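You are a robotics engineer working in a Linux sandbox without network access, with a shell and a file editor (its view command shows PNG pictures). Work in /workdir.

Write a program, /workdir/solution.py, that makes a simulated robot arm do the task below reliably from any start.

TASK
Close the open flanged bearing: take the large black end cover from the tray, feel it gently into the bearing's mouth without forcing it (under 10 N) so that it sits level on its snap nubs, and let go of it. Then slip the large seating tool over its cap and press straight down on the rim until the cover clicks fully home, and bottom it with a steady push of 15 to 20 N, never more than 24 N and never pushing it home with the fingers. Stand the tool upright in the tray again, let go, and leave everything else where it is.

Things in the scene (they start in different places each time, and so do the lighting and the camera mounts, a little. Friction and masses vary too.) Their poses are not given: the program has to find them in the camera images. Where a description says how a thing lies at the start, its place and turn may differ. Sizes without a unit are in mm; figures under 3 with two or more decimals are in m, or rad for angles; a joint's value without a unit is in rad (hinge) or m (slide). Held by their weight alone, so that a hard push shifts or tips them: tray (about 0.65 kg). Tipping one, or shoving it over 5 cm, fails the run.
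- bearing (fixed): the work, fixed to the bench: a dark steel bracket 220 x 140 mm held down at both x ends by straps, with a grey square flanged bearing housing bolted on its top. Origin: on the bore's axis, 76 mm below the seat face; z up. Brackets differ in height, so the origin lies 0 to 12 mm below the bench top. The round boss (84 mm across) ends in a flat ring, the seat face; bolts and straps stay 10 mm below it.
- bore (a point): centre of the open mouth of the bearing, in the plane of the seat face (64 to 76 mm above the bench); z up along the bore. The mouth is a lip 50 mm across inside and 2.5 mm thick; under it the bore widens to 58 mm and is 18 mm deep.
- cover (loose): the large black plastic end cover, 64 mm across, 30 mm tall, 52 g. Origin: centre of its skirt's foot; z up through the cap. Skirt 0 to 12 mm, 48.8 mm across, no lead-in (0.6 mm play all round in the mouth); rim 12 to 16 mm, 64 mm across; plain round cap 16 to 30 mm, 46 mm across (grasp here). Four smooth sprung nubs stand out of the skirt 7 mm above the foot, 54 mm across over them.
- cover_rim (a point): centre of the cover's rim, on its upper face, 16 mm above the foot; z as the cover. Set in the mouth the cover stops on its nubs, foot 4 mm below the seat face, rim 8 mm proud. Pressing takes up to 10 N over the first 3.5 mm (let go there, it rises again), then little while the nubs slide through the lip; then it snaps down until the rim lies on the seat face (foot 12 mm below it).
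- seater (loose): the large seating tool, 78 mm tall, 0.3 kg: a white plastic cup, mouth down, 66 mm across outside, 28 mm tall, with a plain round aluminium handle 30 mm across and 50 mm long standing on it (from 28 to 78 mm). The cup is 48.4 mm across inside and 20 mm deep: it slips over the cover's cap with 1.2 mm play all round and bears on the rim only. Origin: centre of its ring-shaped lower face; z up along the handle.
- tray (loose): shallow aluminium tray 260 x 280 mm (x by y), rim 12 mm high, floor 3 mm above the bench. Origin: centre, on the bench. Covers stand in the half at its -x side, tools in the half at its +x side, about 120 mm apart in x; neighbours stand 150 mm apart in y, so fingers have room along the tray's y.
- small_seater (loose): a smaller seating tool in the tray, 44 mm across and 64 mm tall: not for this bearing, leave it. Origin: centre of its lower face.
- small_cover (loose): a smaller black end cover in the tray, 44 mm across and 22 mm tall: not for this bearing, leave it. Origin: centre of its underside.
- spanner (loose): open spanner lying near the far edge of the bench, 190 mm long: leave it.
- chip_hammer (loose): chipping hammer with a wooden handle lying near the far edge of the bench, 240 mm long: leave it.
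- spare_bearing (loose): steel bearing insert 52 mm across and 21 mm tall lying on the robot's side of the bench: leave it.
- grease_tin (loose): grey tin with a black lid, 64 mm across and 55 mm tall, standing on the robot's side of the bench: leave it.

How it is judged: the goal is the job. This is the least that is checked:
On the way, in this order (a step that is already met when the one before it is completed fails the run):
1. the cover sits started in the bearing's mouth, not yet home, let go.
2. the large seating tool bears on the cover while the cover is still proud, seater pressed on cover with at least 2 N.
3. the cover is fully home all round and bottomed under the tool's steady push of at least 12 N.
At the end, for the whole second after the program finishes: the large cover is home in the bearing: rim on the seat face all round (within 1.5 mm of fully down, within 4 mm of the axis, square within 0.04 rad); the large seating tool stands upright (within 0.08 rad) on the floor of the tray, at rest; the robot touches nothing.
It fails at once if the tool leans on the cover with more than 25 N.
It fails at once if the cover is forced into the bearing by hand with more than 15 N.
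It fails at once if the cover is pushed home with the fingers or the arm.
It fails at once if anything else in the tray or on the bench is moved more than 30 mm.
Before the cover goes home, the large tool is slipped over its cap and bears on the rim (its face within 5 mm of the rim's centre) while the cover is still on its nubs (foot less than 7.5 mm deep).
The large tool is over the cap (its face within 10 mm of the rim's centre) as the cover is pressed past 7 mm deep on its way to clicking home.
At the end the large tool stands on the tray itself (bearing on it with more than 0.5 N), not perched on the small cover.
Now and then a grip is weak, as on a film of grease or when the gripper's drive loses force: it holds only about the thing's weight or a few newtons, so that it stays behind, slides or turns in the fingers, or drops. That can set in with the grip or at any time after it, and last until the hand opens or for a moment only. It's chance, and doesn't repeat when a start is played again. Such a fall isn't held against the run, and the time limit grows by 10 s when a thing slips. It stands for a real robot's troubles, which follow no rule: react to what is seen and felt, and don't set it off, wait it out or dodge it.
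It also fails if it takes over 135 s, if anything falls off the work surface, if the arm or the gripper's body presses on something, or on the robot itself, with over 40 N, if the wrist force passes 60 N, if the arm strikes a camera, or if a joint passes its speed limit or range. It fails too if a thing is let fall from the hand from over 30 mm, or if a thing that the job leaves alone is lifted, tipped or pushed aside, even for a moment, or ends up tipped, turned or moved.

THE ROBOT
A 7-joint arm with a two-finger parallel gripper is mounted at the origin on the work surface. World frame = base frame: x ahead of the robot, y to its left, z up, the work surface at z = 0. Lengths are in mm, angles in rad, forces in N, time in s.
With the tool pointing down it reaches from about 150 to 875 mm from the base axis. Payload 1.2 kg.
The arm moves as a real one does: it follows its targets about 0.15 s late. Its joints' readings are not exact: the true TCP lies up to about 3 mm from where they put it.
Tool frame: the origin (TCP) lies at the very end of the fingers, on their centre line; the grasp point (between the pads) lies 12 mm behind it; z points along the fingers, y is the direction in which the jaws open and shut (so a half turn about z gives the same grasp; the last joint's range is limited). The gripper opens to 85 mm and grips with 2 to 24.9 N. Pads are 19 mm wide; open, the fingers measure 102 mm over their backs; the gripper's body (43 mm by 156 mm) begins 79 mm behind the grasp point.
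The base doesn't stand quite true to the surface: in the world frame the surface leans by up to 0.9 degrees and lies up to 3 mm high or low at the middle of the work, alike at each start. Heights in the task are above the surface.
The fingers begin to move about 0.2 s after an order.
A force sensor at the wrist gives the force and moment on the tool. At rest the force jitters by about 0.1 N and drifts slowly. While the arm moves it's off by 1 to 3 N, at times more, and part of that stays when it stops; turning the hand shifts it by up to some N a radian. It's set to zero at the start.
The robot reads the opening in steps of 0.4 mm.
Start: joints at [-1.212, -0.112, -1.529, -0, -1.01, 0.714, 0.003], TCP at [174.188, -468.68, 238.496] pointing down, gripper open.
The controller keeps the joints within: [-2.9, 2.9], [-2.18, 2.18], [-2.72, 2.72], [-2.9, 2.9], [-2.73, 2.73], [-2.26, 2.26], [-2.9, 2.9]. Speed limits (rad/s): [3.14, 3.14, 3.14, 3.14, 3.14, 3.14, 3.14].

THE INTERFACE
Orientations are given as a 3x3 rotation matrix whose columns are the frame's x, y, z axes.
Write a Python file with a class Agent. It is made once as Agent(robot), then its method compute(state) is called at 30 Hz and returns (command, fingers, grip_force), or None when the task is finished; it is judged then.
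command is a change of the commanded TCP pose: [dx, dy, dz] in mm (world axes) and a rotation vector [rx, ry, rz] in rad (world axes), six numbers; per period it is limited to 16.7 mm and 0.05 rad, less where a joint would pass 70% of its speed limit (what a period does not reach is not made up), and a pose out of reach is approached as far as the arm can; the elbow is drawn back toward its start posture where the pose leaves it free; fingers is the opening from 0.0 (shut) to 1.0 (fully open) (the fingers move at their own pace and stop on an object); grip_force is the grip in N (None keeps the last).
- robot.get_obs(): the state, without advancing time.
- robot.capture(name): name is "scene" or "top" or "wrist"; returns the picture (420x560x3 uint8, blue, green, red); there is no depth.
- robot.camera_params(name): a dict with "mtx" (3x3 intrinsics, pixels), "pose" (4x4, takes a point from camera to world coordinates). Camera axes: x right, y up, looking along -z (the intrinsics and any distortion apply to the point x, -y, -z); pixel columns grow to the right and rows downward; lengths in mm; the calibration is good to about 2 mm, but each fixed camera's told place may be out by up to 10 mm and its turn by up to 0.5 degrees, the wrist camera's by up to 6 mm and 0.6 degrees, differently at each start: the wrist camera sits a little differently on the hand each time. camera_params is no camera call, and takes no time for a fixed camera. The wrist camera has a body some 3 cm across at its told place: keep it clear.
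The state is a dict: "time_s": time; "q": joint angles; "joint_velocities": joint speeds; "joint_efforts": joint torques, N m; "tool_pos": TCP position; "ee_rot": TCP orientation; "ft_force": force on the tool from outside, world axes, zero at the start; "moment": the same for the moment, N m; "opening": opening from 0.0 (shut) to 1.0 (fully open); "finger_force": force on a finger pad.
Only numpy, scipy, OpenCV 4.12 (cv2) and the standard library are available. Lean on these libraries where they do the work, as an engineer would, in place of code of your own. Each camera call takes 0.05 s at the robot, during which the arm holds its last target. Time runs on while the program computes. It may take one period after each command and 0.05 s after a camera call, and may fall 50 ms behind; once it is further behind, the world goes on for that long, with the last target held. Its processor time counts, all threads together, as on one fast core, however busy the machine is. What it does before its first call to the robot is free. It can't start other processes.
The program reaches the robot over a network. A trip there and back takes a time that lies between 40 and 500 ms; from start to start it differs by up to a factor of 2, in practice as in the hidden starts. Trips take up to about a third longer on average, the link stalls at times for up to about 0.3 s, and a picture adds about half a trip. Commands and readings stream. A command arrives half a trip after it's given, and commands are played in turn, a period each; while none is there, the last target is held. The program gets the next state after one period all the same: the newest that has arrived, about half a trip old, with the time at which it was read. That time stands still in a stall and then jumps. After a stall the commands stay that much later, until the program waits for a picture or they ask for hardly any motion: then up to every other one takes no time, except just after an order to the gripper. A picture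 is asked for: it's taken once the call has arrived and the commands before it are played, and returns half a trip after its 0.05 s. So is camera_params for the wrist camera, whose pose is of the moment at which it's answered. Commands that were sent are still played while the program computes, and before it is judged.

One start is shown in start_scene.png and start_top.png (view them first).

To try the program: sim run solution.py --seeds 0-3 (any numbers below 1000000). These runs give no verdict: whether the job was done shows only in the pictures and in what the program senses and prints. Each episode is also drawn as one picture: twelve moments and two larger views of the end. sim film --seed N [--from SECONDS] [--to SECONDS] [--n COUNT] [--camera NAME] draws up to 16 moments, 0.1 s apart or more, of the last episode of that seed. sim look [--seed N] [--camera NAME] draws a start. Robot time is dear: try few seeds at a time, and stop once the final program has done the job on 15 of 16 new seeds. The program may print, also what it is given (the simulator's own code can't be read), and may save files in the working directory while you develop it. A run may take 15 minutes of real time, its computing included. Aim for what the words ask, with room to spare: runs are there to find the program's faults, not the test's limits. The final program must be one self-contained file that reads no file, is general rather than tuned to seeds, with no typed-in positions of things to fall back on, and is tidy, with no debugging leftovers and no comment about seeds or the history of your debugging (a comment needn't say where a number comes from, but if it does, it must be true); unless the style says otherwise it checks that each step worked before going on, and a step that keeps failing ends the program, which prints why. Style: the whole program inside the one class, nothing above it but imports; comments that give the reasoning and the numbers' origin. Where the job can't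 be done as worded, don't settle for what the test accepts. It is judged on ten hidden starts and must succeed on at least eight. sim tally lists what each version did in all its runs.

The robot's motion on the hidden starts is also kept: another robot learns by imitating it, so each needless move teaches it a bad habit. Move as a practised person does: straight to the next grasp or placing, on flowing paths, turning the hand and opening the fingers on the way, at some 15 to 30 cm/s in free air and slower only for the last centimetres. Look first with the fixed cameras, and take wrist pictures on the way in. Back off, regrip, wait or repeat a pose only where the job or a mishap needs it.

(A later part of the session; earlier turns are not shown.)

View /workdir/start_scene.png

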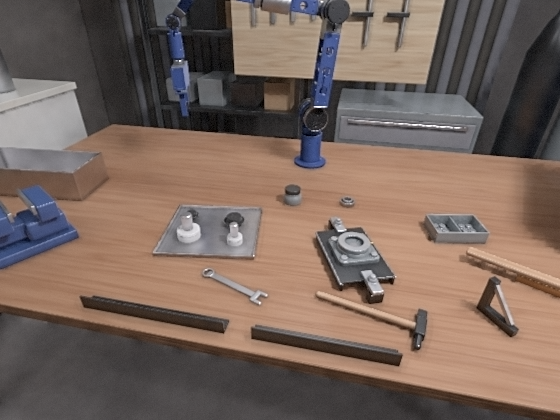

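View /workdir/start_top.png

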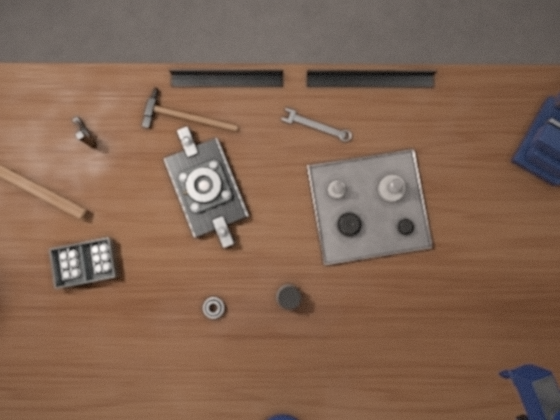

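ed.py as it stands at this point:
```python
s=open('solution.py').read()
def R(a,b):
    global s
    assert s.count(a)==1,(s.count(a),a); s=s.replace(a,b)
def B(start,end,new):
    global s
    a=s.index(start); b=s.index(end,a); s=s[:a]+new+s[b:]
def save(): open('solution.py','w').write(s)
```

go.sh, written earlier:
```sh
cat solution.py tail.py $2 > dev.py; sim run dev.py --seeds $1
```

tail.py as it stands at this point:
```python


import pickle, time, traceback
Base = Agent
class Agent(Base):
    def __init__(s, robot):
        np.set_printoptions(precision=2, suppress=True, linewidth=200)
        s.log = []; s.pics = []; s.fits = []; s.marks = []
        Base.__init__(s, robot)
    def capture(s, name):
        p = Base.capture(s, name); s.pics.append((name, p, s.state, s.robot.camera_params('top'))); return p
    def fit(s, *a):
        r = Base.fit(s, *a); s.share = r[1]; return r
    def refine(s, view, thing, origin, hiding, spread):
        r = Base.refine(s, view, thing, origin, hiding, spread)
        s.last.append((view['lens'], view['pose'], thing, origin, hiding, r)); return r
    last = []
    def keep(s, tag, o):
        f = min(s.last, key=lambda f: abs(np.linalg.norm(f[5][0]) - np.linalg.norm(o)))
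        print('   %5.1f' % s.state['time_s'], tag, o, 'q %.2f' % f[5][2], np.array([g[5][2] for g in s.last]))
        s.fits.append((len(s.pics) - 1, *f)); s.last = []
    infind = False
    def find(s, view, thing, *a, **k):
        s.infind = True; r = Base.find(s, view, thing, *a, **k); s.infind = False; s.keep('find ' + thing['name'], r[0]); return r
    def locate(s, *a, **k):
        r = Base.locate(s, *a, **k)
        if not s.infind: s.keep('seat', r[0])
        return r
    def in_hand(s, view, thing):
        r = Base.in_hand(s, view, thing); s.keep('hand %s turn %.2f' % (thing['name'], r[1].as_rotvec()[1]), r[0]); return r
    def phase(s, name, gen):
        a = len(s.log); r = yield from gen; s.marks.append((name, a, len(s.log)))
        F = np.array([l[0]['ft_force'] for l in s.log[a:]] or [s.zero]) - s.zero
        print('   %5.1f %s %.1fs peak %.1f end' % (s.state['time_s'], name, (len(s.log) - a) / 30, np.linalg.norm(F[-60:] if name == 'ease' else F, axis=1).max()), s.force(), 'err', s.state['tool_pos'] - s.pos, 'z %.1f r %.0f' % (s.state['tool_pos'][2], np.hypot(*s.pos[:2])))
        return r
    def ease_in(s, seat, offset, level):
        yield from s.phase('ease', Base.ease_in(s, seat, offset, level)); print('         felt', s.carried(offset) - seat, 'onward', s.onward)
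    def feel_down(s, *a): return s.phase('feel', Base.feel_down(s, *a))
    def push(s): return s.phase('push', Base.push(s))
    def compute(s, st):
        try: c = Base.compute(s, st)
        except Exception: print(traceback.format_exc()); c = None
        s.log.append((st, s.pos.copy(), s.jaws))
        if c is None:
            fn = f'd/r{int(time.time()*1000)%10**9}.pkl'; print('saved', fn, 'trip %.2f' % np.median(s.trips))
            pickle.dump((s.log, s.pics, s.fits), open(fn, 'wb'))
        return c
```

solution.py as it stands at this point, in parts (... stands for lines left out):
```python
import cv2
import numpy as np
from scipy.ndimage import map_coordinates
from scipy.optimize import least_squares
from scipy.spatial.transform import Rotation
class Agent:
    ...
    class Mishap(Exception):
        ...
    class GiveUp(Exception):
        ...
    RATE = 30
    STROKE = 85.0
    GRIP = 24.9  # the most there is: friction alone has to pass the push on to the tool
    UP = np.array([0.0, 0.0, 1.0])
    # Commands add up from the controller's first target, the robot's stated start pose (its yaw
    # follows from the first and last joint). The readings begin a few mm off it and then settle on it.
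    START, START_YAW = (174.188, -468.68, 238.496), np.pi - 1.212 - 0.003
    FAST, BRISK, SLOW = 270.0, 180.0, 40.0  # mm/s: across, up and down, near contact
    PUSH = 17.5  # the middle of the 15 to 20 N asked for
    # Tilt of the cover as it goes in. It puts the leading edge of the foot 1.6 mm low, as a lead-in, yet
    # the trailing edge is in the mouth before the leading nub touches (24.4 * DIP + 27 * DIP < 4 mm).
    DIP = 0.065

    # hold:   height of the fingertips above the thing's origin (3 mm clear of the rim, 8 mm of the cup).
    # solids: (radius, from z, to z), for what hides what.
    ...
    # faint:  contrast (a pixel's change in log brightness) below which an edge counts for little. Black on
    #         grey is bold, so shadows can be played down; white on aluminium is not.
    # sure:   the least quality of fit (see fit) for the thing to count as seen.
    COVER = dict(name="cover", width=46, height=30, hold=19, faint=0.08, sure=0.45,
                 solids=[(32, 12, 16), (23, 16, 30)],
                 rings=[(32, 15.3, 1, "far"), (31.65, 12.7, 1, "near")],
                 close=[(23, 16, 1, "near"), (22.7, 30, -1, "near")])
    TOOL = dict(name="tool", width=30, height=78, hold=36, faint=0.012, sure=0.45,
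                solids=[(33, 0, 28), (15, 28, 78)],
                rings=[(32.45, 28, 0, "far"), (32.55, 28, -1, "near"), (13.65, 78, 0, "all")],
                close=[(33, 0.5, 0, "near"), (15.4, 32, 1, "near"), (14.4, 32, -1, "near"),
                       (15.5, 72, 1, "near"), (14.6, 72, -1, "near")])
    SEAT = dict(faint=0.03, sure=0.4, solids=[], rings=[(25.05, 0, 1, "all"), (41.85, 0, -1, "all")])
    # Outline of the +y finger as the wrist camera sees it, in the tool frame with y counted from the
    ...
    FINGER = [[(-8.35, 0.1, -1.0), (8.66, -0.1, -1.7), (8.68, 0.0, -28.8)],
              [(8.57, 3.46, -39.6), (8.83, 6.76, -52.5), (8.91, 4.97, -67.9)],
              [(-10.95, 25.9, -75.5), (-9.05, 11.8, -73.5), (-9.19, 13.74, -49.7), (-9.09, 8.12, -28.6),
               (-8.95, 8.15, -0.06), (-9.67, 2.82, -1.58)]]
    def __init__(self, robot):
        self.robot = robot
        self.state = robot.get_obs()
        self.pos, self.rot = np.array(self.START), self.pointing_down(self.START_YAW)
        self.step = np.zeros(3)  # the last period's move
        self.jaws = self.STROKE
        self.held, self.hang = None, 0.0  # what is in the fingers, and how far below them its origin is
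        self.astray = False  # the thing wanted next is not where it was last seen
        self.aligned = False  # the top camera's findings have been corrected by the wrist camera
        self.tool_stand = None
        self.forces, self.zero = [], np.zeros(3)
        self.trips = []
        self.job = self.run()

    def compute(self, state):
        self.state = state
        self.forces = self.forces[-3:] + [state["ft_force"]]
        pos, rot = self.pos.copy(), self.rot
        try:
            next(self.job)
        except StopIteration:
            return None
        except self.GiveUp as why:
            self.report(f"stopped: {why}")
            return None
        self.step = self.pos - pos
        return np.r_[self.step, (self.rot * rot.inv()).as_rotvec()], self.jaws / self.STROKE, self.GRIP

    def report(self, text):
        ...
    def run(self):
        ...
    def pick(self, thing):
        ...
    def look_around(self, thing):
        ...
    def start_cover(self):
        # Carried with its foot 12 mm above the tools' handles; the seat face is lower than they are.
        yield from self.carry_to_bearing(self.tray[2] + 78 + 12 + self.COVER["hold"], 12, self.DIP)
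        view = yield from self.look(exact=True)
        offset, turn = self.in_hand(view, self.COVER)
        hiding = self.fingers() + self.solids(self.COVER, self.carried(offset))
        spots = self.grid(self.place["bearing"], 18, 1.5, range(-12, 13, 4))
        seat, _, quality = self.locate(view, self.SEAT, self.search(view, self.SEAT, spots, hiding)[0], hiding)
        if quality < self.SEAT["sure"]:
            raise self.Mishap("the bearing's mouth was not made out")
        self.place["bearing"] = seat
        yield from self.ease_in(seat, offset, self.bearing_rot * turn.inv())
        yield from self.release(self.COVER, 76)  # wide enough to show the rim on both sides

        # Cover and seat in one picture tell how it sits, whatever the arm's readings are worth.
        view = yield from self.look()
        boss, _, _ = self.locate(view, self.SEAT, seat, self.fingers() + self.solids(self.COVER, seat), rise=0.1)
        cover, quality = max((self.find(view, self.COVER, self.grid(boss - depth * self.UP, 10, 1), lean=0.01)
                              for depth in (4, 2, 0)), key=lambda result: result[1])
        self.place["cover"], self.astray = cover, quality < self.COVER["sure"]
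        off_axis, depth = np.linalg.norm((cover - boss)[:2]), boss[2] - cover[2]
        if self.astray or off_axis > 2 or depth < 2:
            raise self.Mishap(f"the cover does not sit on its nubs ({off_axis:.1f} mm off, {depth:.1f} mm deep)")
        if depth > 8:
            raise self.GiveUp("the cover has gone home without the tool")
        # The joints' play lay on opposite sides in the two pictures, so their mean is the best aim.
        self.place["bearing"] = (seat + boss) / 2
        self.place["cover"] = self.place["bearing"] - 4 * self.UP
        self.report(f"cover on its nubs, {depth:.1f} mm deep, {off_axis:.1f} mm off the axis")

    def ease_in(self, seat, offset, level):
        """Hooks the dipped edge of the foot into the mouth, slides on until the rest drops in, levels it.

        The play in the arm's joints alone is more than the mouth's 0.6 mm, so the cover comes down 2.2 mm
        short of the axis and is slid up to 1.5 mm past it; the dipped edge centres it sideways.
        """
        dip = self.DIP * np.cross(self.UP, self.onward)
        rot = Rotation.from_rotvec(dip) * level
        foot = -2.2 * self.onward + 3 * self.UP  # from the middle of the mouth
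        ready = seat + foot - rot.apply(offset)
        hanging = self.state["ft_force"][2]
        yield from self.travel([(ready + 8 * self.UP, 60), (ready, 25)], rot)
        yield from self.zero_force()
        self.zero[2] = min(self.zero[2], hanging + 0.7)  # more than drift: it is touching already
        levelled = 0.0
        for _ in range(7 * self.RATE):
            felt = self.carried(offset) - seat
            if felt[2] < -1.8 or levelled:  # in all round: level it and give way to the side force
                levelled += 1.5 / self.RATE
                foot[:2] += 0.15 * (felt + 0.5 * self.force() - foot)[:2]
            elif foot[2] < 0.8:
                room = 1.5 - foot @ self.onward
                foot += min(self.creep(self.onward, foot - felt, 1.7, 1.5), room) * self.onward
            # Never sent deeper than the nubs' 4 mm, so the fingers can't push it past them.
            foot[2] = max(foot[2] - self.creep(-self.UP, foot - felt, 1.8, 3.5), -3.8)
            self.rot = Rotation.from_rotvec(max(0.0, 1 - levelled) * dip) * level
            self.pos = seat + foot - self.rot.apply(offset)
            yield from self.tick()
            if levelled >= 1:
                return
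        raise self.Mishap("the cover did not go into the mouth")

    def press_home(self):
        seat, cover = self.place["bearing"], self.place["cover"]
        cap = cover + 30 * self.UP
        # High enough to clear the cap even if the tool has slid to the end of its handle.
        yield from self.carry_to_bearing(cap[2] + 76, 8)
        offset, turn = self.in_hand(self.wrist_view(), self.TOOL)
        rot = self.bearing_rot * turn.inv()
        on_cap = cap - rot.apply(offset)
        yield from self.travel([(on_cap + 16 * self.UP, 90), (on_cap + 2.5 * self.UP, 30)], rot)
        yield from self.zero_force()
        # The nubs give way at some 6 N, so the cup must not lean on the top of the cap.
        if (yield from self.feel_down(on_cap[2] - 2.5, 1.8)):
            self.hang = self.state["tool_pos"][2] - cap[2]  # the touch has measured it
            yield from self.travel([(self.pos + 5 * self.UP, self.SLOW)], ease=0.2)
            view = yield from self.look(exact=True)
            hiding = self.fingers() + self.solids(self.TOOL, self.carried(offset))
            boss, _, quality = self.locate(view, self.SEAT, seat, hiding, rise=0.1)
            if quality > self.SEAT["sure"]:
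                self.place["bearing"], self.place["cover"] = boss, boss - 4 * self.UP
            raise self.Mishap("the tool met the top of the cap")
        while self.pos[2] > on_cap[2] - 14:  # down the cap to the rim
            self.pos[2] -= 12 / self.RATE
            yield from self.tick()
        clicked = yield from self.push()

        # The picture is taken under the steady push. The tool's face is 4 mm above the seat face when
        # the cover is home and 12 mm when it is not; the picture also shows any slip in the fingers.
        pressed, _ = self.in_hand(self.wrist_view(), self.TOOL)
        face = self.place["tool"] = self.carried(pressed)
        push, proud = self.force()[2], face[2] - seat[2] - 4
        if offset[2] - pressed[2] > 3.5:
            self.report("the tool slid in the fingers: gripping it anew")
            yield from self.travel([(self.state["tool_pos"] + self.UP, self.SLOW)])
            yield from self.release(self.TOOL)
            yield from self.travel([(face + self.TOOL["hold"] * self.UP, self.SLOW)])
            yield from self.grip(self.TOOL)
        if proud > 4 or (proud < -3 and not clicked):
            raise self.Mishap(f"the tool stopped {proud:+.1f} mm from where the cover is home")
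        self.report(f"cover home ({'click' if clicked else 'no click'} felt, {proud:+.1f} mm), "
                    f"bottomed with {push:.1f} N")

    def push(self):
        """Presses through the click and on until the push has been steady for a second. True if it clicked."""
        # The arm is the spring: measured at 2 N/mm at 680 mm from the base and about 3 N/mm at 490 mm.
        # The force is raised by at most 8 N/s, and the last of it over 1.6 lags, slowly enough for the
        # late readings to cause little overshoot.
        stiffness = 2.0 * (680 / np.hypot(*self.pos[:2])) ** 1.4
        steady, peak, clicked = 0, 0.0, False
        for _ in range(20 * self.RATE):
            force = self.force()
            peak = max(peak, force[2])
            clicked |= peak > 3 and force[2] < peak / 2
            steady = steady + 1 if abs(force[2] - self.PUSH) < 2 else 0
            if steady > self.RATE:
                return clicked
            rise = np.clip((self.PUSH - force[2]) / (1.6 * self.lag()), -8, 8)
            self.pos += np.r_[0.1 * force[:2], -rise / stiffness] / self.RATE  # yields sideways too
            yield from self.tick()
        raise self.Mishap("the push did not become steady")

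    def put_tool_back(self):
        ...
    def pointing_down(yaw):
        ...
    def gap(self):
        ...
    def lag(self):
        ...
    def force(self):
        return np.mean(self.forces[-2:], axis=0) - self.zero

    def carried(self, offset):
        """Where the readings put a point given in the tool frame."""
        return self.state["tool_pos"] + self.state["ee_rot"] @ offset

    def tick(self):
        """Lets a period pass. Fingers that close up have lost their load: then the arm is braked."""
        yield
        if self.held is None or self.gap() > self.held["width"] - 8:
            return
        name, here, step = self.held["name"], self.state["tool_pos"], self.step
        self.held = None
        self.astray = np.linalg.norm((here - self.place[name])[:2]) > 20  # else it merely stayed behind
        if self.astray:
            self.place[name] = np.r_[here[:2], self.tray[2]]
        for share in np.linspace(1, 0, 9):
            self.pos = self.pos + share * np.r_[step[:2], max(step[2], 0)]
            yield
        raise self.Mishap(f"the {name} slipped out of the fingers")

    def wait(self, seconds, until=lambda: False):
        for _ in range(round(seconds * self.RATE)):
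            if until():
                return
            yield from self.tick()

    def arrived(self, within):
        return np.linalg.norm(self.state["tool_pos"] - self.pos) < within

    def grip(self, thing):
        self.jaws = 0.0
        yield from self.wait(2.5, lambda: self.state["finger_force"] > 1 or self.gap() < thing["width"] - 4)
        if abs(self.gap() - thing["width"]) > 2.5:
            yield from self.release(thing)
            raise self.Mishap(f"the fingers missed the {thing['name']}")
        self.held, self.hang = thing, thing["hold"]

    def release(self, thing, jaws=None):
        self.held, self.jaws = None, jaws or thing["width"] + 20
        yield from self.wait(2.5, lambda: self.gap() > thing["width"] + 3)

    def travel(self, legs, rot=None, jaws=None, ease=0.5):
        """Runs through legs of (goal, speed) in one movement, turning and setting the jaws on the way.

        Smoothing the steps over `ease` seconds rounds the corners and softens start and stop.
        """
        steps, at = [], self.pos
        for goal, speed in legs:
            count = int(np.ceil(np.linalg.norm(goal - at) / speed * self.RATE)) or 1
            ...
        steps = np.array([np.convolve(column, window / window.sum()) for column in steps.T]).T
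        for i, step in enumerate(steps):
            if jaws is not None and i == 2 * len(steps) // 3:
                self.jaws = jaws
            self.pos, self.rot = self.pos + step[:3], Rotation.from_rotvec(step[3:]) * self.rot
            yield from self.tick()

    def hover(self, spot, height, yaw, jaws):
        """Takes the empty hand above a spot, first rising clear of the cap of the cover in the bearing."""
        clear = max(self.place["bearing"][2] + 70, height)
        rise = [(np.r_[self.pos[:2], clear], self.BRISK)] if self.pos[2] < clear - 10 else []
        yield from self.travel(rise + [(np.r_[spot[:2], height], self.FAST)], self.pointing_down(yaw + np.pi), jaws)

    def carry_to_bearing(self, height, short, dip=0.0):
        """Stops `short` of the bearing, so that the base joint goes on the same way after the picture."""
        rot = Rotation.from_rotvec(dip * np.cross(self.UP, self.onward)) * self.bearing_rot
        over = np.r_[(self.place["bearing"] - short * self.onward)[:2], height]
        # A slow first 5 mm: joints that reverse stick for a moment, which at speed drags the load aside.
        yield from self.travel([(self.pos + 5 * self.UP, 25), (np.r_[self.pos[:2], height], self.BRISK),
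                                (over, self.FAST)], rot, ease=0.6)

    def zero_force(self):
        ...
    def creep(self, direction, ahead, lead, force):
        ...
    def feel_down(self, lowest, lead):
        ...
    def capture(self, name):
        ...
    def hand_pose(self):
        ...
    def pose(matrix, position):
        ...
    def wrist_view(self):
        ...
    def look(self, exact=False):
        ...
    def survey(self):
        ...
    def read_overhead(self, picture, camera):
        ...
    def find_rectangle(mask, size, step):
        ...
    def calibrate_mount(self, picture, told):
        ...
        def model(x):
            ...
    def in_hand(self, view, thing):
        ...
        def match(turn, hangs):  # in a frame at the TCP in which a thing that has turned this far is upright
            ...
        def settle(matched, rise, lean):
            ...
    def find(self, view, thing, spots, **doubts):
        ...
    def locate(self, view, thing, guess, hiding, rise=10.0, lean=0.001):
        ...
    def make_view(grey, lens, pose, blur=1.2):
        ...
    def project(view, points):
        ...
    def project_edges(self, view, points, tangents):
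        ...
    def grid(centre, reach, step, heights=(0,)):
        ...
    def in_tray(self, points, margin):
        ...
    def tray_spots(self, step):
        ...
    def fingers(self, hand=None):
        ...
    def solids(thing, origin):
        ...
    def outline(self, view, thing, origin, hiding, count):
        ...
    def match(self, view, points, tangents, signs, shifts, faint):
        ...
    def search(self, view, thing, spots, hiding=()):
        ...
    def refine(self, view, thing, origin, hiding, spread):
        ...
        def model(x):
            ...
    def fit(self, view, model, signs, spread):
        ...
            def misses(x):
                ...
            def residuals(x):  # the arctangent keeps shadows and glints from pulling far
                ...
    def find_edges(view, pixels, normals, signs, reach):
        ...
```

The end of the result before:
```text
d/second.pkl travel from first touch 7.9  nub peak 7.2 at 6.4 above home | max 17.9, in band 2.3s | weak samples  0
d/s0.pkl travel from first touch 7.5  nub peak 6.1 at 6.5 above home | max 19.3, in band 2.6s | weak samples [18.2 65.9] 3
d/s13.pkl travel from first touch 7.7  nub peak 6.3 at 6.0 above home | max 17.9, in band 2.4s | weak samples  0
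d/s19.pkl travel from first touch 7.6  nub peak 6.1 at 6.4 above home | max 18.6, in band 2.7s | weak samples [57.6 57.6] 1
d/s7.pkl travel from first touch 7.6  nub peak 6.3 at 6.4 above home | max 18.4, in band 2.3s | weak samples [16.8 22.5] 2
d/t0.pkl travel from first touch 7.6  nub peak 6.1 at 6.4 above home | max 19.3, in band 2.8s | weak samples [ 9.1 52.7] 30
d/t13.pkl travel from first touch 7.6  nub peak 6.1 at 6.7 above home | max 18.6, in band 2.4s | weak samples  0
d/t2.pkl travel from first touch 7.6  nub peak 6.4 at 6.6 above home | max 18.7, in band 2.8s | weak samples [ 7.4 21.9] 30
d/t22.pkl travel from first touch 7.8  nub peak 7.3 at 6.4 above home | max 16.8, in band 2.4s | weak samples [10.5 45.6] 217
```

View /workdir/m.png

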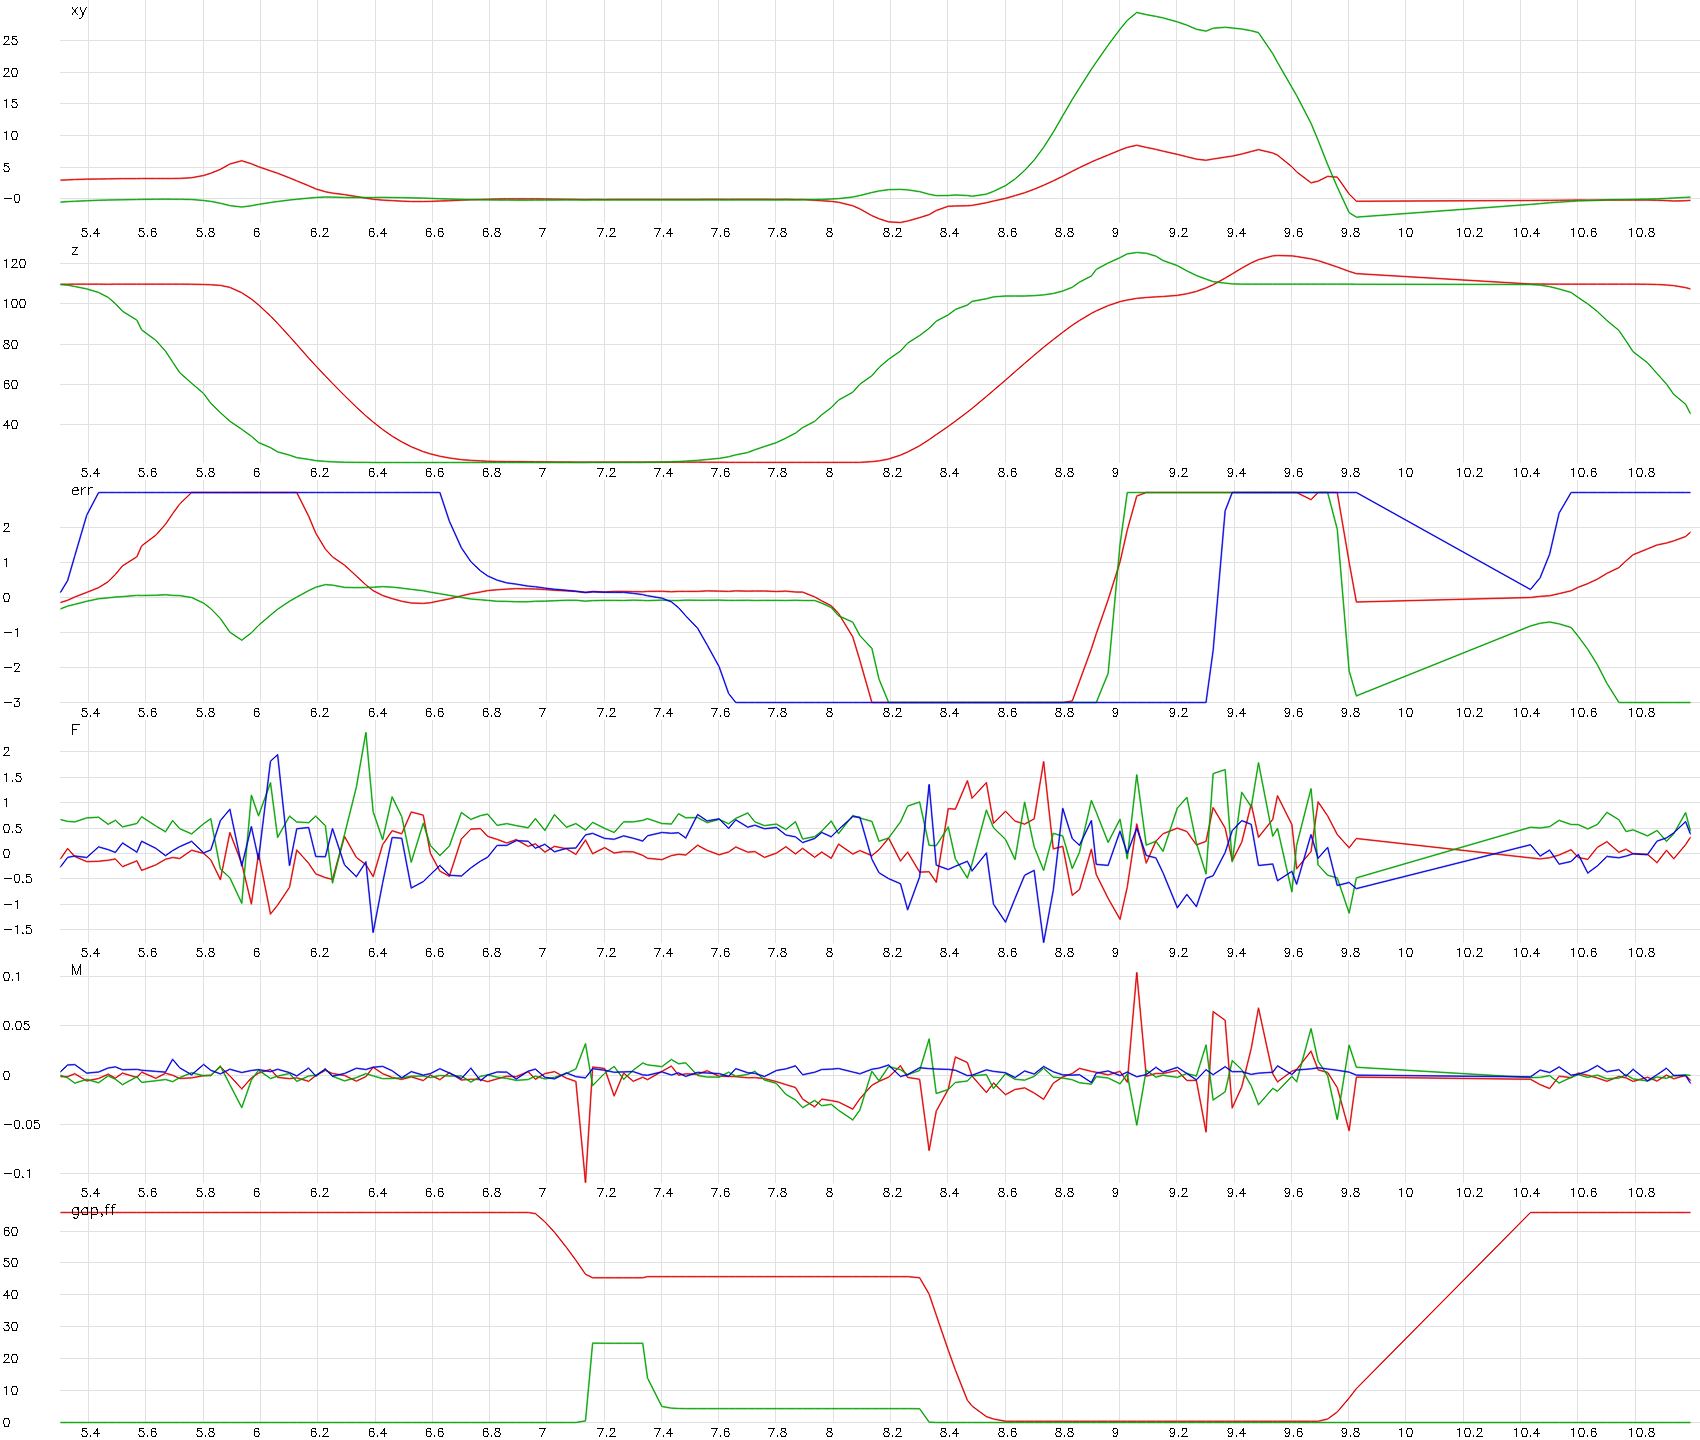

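```bash
cd /workdir; python3 - <<'E'
from ed import *
R("    PUSH = 17.5  # the middle of the 15 to 20 N asked for","    PUSH = 17.0  # with up to 1 N of overshoot, the middle of the 15 to 20 N asked for")
R("(1.6 * self.lag())","(1.9 * self.lag())"); R("over 1.6 lags","over about two lags")
R("abs(force[2] - self.PUSH) < 2 ","-1.5 < force[2] - self.PUSH < 2.5 ")
R("0.1 * force[:2]","0.15 * force[:2]")
R('''            # Never sent deeper than the nubs' 4 mm, so the fingers can't push it past them.''','''            # The nubs stop it at 4 mm but give way soon after, so it is never sent deeper than 3.2 mm.''')
R("1.8, 3.5), -3.8)","1.8, 3.5), -3.2)")
R("off_axis > 2 or depth < 2:","off_axis > 2 or depth < 1.4:  # 4 mm can look like 2; perched on the lip it is 0")
R("        self.astray = False  #","        self.sagging = 0  # periods for which the pads have pressed with under half the grip\n        self.may_set_back = False\n        self.astray = False  #")
R('''        pos, rot = self.pos.copy(), self.rot
        try''','''        self.sagging = self.sagging + 1 if self.held and state["finger_force"] < self.GRIP / 2 else 0
        pos, rot = self.pos.copy(), self.rot
        try''')
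B("    def tick(self)","    def wait(",'''    def tick(self):
        """Lets a period pass, and watches over what is in the fingers."""
        yield
        if self.held is None:
            return
        name, here = self.held["name"], self.state["tool_pos"]
        if self.gap() < self.held["width"] - 8:
            self.held = None
            self.astray = np.linalg.norm((here - self.place[name])[:2]) > 20  # else it merely stayed behind
            if self.astray:
                self.place[name] = np.r_[here[:2], self.tray[2]]
            yield from self.brake()
            raise self.Mishap(f"the {name} slipped out of the fingers")
        # With a failing grip the nearest safe place is best: where it came from while the hand is still
        # above that, otherwise where it is going.
        self.may_set_back &= np.linalg.norm((self.pos - self.place[name])[:2]) < 15
        if self.may_set_back and self.sagging >= 3:
            self.may_set_back = False
            yield from self.brake()
            yield from self.set_back(self.held)
            raise self.Mishap(f"the grip on the {name} was weak: set it back and gripped anew")

    def brake(self):
        """Ends the present movement within 0.25 s, and any sinking at once."""
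        step = np.r_[self.step[:2], max(self.step[2], 0)]
        for share in np.linspace(0.9, 0, 7):
            self.pos = self.pos + share * step
            yield

    def set_back(self, thing):
        origin = self.place[thing["name"]]
        # It may have slid as far as its top, so from there down the way is felt.
        yield from self.travel([(np.r_[origin[:2], min(self.pos[2], origin[2] + thing["height"])], self.BRISK)], ease=0.3)
        if self.pos[2] > origin[2] + thing["hold"] + 4:
            yield from self.zero_force()
            yield from self.feel_down(origin[2] + thing["hold"] + 4, 4.0)
        yield from self.regrip(thing, origin)

''')
R('''        self.held, self.hang = thing, thing["hold"]
''','''        self.held, self.hang, self.may_set_back = thing, thing["hold"], True

    def regrip(self, thing, origin):
        """Opens on a thing that stands at `origin` and takes it at the proper height."""
        yield from self.release(thing)
        yield from self.travel([(origin + thing["hold"] * self.UP, self.SLOW)], ease=0.3)
        yield from self.grip(thing)
''')
B("        clicked = yield from self.push()","        if proud > 4",'''        if self.sagging >= 3:
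            self.report("the grip is too weak to press with: gripping anew")
            yield from self.regrip(self.TOOL, cover + 16 * self.UP)
        self.may_set_back = False
        clicked = yield from self.push()

        # The picture is taken under the steady push. The tool's face is 4 mm above the seat face when
        # the cover is home and 12 mm when it is not; the picture also shows any slip in the fingers.
        hang = self.hang
        face = self.place["tool"] = self.carried(self.in_hand(self.wrist_view(), self.TOOL)[0])
        push, proud = self.force()[2], face[2] - seat[2] - 4
        if self.sagging >= 3 or hang - self.hang > 3.5:
            self.report("the grip gave way under the push: gripping anew")
            yield from self.travel([(self.state["tool_pos"] + self.UP, self.SLOW)])
            yield from self.regrip(self.TOOL, face)
        self.may_set_back = True
''')
B("    def hover(","    def carry_to_bearing",'''    def hover(self, spot, height, yaw, jaws):
        """Takes the empty hand above a spot, first rising clear: at the bearing, well above the cover's cap."""
        seat = self.place["bearing"]
        clear = max(seat[2] + 70, height) if np.linalg.norm((self.pos - seat)[:2]) < 80 else height
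        rise = [(np.r_[self.pos[:2], clear], self.BRISK)] if self.pos[2] < clear - 10 else []
        yield from self.travel(rise + [(np.r_[spot[:2], height], self.FAST)], self.pointing_down(yaw + np.pi), jaws)

''')
R("        self.may_set_back = False\n        self.astray = False  #","        self.may_set_back = False  # the hand is still above the place its load came from\n        self.astray = False  #")
R("hold=36, faint=0.012, sure=0.45","hold=36, faint=0.012, sure=0.42")
save()
s=open('tail.py').read()
s=s.replace("        s.log.append((st,","        if (s.sagging == 3): print('   %5.1f WEAK ff %.1f' % (st['time_s'], st['finger_force']), s.held and s.held['name'])\n        s.log.append((st,")
open('tail.py','w').write(s)
E
sh go.sh 30-35 2>&1 | tee o3.txt | grep -v "find cover.*\[0...\?\]$"
```

```text
seed 30: ran (51.94 s, 1.25 s of it while the program computed)
  peaks (forces smoothed over 0.04 s; joint_speed as a share of its limit): {'wrist_N': 14.94, 'joint_speed': 0.2}
  printed:
         6.3 find cover [448.95 -73.5    0.94] q 0.88 [0.88 0.17 0.17]
        12.7 hand cover turn 0.00 [-0.23 -0.02 18.94] q 0.72 [0.72 0.72 0.68 0.7 ]
        12.7 seat [621.16 299.02  59.41] q 0.90 [0.9]
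        17.3 ease 4.5s peak 3.9 end [ 1.04 -2.53  2.67] err [-0.74  1.88  0.2 ] z 75.3 r 689
             felt [ 0.19 -0.48 -2.97] onward [-0.42  0.91  0.  ]
        19.0 seat [621.5  297.51  59.42] q 0.69 [0.69]
     19.0 s  cover on its nubs, 3.6 mm deep, 0.8 mm off the axis
        23.1 find tool [ 546.04 -132.31    1.43] q 0.58 [0.58 0.28 0.23]
        29.4 hand tool turn 0.00 [-0.3  -0.11 35.8 ] q 0.51 [0.51 0.51 0.5  0.43]
        33.4 feel 2.3s peak 0.6 end [-0.11  0.17  0.15] err [-0.02  0.02  1.69] z 118.6 r 689
        39.2 push 5.0s peak 18.5 end [-3.43 -1.35 17.82] err [1.28 0.5  6.74] z 99.4 r 688
        39.9 hand tool turn 0.00 [ 0.07 -0.07 35.41] q 0.52 [0.52 0.56 0.4  0.54]
     39.9 s  cover home (click felt, +0.6 mm), bottomed with 17.8 N
        44.7 hand tool turn 0.00 [-0.28 -0.06 35.28] q 0.52 [0.52 0.52 0.52 0.52]
        47.8 feel 1.5s peak 1.5 end [-0.3   0.16  1.57] err [-0.   -0.11  2.  ] z 37.6 r 562
        50.4 find tool [ 546.07 -132.98    2.44] q 0.61 [0.61]
     50.4 s  tool stands in the tray
    saved d/r217597348.pkl trip 0.41
seed 31: ran (74.48 s, 2.36 s of it while the program computed)
  peaks (forces smoothed over 0.04 s; joint_speed as a share of its limit): {'wrist_N': 14.12, 'joint_speed': 0.23}
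  printed:
         6.4 find cover [491.9  170.16  -1.69] q 0.88 [0.88 0.18 0.24]
        12.8 hand cover turn 0.00 [-0.47 -0.01 19.01] q 0.58 [0.58 0.58 0.55 0.48]
        12.8 seat [ 597.87 -320.28   73.14] q 0.77 [0.77]
        16.5 ease 3.6s peak 1.2 end [0.18 0.32 0.87] err [-0.2  -0.82 -0.54] z 88.4 r 678
             felt [ 0.2   0.16 -3.72] onward [-0.46 -0.89  0.  ]
        17.9 seat [ 597.98 -319.25   73.14] q 0.63 [0.63]
     17.9 s  cover on its nubs, 4.2 mm deep, 0.7 mm off the axis
        21.1 find tool [580.29  85.68  -2.07] q 0.54 [0.54 0.28 0.4 ]
        23.4 WEAK ff 7.5 tool
     25.5 s  mishap: the grip on the tool was weak: set it back and gripped anew
        29.0 hand tool turn 0.00 [ 3.86 -0.02 35.91] q 0.49 [0.49 0.51 0.4  0.42]
        32.3 feel 1.7s peak 0.7 end [0.34 0.22 0.29] err [-0.02 -0.01  1.63] z 132.5 r 682
        38.0 push 4.8s peak 17.2 end [-2.94  2.42 16.77] err [ 0.89 -0.61  6.87] z 112.9 r 681
        38.5 hand tool turn 0.00 [ 4.06 -0.04 35.8 ] q 0.50 [0.5  0.51 0.52 0.5 ]
     38.5 s  cover home (click felt, -0.0 mm), bottomed with 16.8 N
        42.6 hand tool turn 0.00 [ 3.96  0.01 35.66] q 0.51 [0.51 0.52 0.4  0.5 ]
        44.9 feel 0.9s peak 1.5 end [-0.06  0.26  1.67] err [-0.08  0.02  1.87] z 35.8 r 590
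        47.2 find tool [579.46  86.35  -1.71] q 0.40 [0.4]
     47.2 s  mishap: the tool does not stand where it was put
        49.1 find tool [580.39  85.03  -1.13] q 0.65 [0.65 0.33 0.31]
        51.0 find tool [580.4   86.3    0.28] q 0.47 [0.47 0.3  0.27]
        55.7 hand tool turn 0.00 [ 0.03  0.01 36.06] q 0.61 [0.61 0.61 0.56 0.4 ]
        57.9 feel 0.7s peak 2.0 end [-0.06  0.15  1.54] err [0.02 0.   2.06] z 36.5 r 587
        60.2 find tool [579.18  86.27  -2.02] q 0.38 [0.38]
     60.2 s  mishap: the tool does not stand where it was put
        62.1 find tool [580.18  85.18  -1.47] q 0.63 [0.63 0.35 0.32]
        63.9 find tool [580.39  86.18   0.59] q 0.48 [0.48 0.24 0.22]
        68.5 hand tool turn 0.00 [ 0.11  0.02 36.23] q 0.59 [0.59 0.58 0.41 0.56]
        70.6 feel 0.7s peak 1.3 end [-0.23  0.    1.43] err [0.01 0.03 2.24] z 36.8 r 587
        72.9 find tool [579.97  85.52  -2.58] q 0.54 [0.54]
     72.9 s  tool stands in the tray
    saved d/r217676673.pkl trip 0.28
seed 32: ran (50.35 s, 1.26 s of it while the program computed)
  peaks (forces smoothed over 0.04 s; joint_speed as a share of its limit): {'wrist_N': 13.87, 'joint_speed': 0.22}
  printed:
         7.4 find cover [511.97  84.52   0.07] q 0.85 [0.85 0.18 0.13]
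        13.2 hand cover turn 0.00 [ 0.23  0.02 19.06] q 0.65 [0.65 0.62 0.65 0.61]
        13.2 seat [ 629.87 -231.26   68.29] q 0.84 [0.84]
        17.8 ease 4.4s peak 1.8 end [0.61 0.49 1.6 ] err [-0.34 -0.97 -0.21] z 83.9 r 671
             felt [ 0.2   1.5  -3.38] onward [-0.32 -0.95  0.  ]
        19.5 seat [ 629.68 -230.09   68.29] q 0.65 [0.65]
     19.5 s  cover on its nubs, 3.6 mm deep, 0.3 mm off the axis
        22.7 find tool [607.34  80.29   0.18] q 0.50 [0.5  0.29 0.26]
        28.3 hand tool turn 0.00 [ 0.39  0.02 35.99] q 0.56 [0.56 0.56 0.34 0.53]
        32.5 feel 2.3s peak 0.7 end [-0.23 -0.1  -0.27] err [-0.01 -0.02  1.67] z 127.7 r 671
        38.1 push 4.8s peak 17.5 end [-3.58  1.7  16.85] err [ 1.21 -0.46  6.58] z 109.0 r 670
        38.8 hand tool turn 0.00 [ 0.37  0.02 35.82] q 0.54 [0.54 0.56 0.5  0.35]
     38.8 s  cover home (click felt, +0.9 mm), bottomed with 16.8 N
        43.0 hand tool turn 0.00 [ 0.57  0.01 36.01] q 0.56 [0.56 0.56 0.56 0.41]
        46.1 feel 1.6s peak 1.5 end [0.17 0.15 1.63] err [-0.03  0.09  1.95] z 36.5 r 613
        48.8 find tool [607.76  80.17   0.76] q 0.51 [0.51]
     48.8 s  tool stands in the tray
    saved d/r217596990.pkl trip 0.41
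seed 33: ran (53.7 s, 1.21 s of it while the program computed)
  peaks (forces smoothed over 0.04 s; joint_speed as a share of its limit): {'wrist_N': 16.44, 'joint_speed': 0.26}
  printed:
         7.5 find cover [402.74 206.69  -0.22] q 0.94 [0.94 0.19 0.18]
        13.7 hand cover turn 0.00 [ 0.23 -0.01 19.08] q 0.58 [0.58 0.63 0.63 0.57]
        13.7 seat [ 489.55 -211.94   74.33] q 0.89 [0.89]
        18.3 ease 4.5s peak 4.7 end [1.82 3.07 3.11] err [-1.04 -2.35  0.12] z 90.3 r 534
             felt [ 0.42  0.51 -3.05] onward [-0.4  -0.92  0.  ]
        20.0 seat [ 489.22 -211.31   74.34] q 0.80 [0.8]
     20.0 s  cover on its nubs, 2.3 mm deep, 0.6 mm off the axis
        24.1 find tool [501.19 314.15  -0.28] q 0.59 [0.59 0.29 0.31]
        30.6 hand tool turn 0.00 [ 0.09 -0.03 36.27] q 0.53 [0.53 0.55 0.39 0.51]
        34.5 feel 2.2s peak 0.9 end [0.19 0.02 0.49] err [-0.01 -0.03  1.6 ] z 134.0 r 533
        40.7 push 5.3s peak 19.0 end [-3.45  2.2  18.59] err [ 0.94 -0.55  5.17] z 117.0 r 532
        41.3 hand tool turn 0.00 [ 0.32 -0.02 36.64] q 0.53 [0.53 0.56 0.36 0.55]
     41.3 s  cover home (click felt, +2.0 mm), bottomed with 18.6 N
        46.2 hand tool turn 0.00 [ 0.31 -0.06 36.93] q 0.53 [0.53 0.54 0.49 0.43]
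        49.6 feel 1.8s peak 1.5 end [-0.2   0.53  1.49] err [-0.03  0.04  2.01] z 36.0 r 592
        52.2 find tool [502.13 314.03  -0.24] q 0.57 [0.57]
     52.2 s  tool stands in the tray
    saved d/r217591075.pkl trip 0.40
seed 34: ran (49.21 s, 1.02 s of it while the program computed)
  peaks (forces smoothed over 0.04 s; joint_speed as a share of its limit): {'wrist_N': 16.09, 'joint_speed': 0.18}
  printed:
         6.6 find cover [ 513.67 -147.69    1.62] q 0.90 [0.9  0.25 0.28]
        12.8 hand cover turn 0.00 [-0.17 -0.01 19.04] q 0.68 [0.68 0.69 0.69 0.62]
        12.8 seat [491.04 323.13  60.44] q 0.84 [0.84]
        17.4 ease 4.5s peak 4.0 end [ 1.53 -1.62  2.92] err [-1.2   1.5   0.23] z 76.6 r 588
             felt [ 0.42  0.11 -2.86] onward [-0.54  0.84  0.  ]
        19.0 seat [491.82 321.95  60.44] q 0.62 [0.62]
     19.0 s  cover on its nubs, 3.0 mm deep, 0.8 mm off the axis
        22.2 find tool [602.89 -19.84   1.66] q 0.64 [0.64 0.33 0.32]
        27.6 hand tool turn 0.00 [ 0.44 -0.03 36.24] q 0.56 [0.56 0.55 0.55 0.44]
        31.6 feel 2.2s peak 0.7 end [-0.14 -0.22  0.27] err [-0.    0.03  1.68] z 120.1 r 588
        37.4 push 5.0s peak 19.4 end [-3.33 -2.84 18.95] err [0.99 0.91 5.52] z 102.3 r 587
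        38.1 hand tool turn 0.00 [ 0.81 -0.02 36.37] q 0.51 [0.51 0.54 0.52 0.39]
     38.1 s  cover home (click felt, +1.4 mm), bottomed with 19.0 N
        42.1 hand tool turn 0.00 [ 0.52  0.   36.6 ] q 0.53 [0.53 0.53 0.36 0.39]
        45.2 feel 1.6s peak 1.5 end [-0.12  0.14  1.56] err [ 0.01 -0.02  2.18] z 37.9 r 604
        47.7 find tool [603.98 -20.5    2.02] q 0.66 [0.66]
     47.7 s  tool stands in the tray
    saved d/r217733604.pkl trip 0.37
seed 35: ran (50.15 s, 0.97 s of it while the program computed)
  peaks (forces smoothed over 0.04 s; joint_speed as a share of its limit): {'wrist_N': 16.61, 'joint_speed': 0.2}
  printed:
         7.1 find cover [578.86  55.41  -0.09] q 0.91 [0.91 0.2  0.22]
        12.7 hand cover turn 0.00 [ 0.76 -0.   18.91] q 0.51 [0.51 0.34 0.61 0.44]
        12.7 seat [ 462.76 -204.48   74.68] q 0.86 [0.86]
        16.6 ease 3.8s peak 4.0 end [0.77 2.34 3.14] err [-0.4  -1.75 -0.  ] z 90.4 r 506
             felt [ 0.35  1.   -3.18] onward [-0.4  -0.91  0.  ]
        18.1 seat [ 463.37 -202.83   74.67] q 0.73 [0.73]
     18.1 s  cover on its nubs, 2.9 mm deep, 0.6 mm off the axis
        21.9 find tool [680.93 151.4   -0.15] q 0.48 [0.48 0.2  0.25]
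        28.1 hand tool turn 0.00 [ 0.07  0.01 36.12] q 0.51 [0.51 0.55 0.39 0.55]
        31.5 feel 1.8s peak 0.5 end [ 0.16 -0.3   0.25] err [0.01 0.03 1.63] z 134.2 r 506
        38.2 push 5.8s peak 19.1 end [-3.97  1.97 18.65] err [ 0.95 -0.43  4.79] z 115.7 r 505
        38.7 hand tool turn 0.00 [ 0.17  0.03 36.23] q 0.49 [0.49 0.55 0.55 0.41]
     38.7 s  cover home (click felt, +0.8 mm), bottomed with 18.7 N
        43.4 hand tool turn 0.00 [ 0.3   0.01 36.53] q 0.58 [0.58 0.59 0.55 0.44]
        46.3 feel 1.5s peak 1.4 end [-0.43 -0.26  1.44] err [-0.11  0.06  1.94] z 36.3 r 698
        48.6 find tool [681.49 150.99  -0.62] q 0.57 [0.57]
     48.6 s  tool stands in the tray
    saved d/r217739282.pkl trip 0.31
seed 30 drawn, picture: /workdir/pics/film_19_30.png
seed 31 drawn, picture: /workdir/pics/film_19_31.png
seed 32 drawn, picture: /workdir/pics/film_19_32.png
seed 33 drawn, picture: /workdir/pics/film_19_33.png
seed 34 drawn, picture: /workdir/pics/film_19_34.png
seed 35 drawn, picture: /workdir/pics/film_19_35.png
6 run
```

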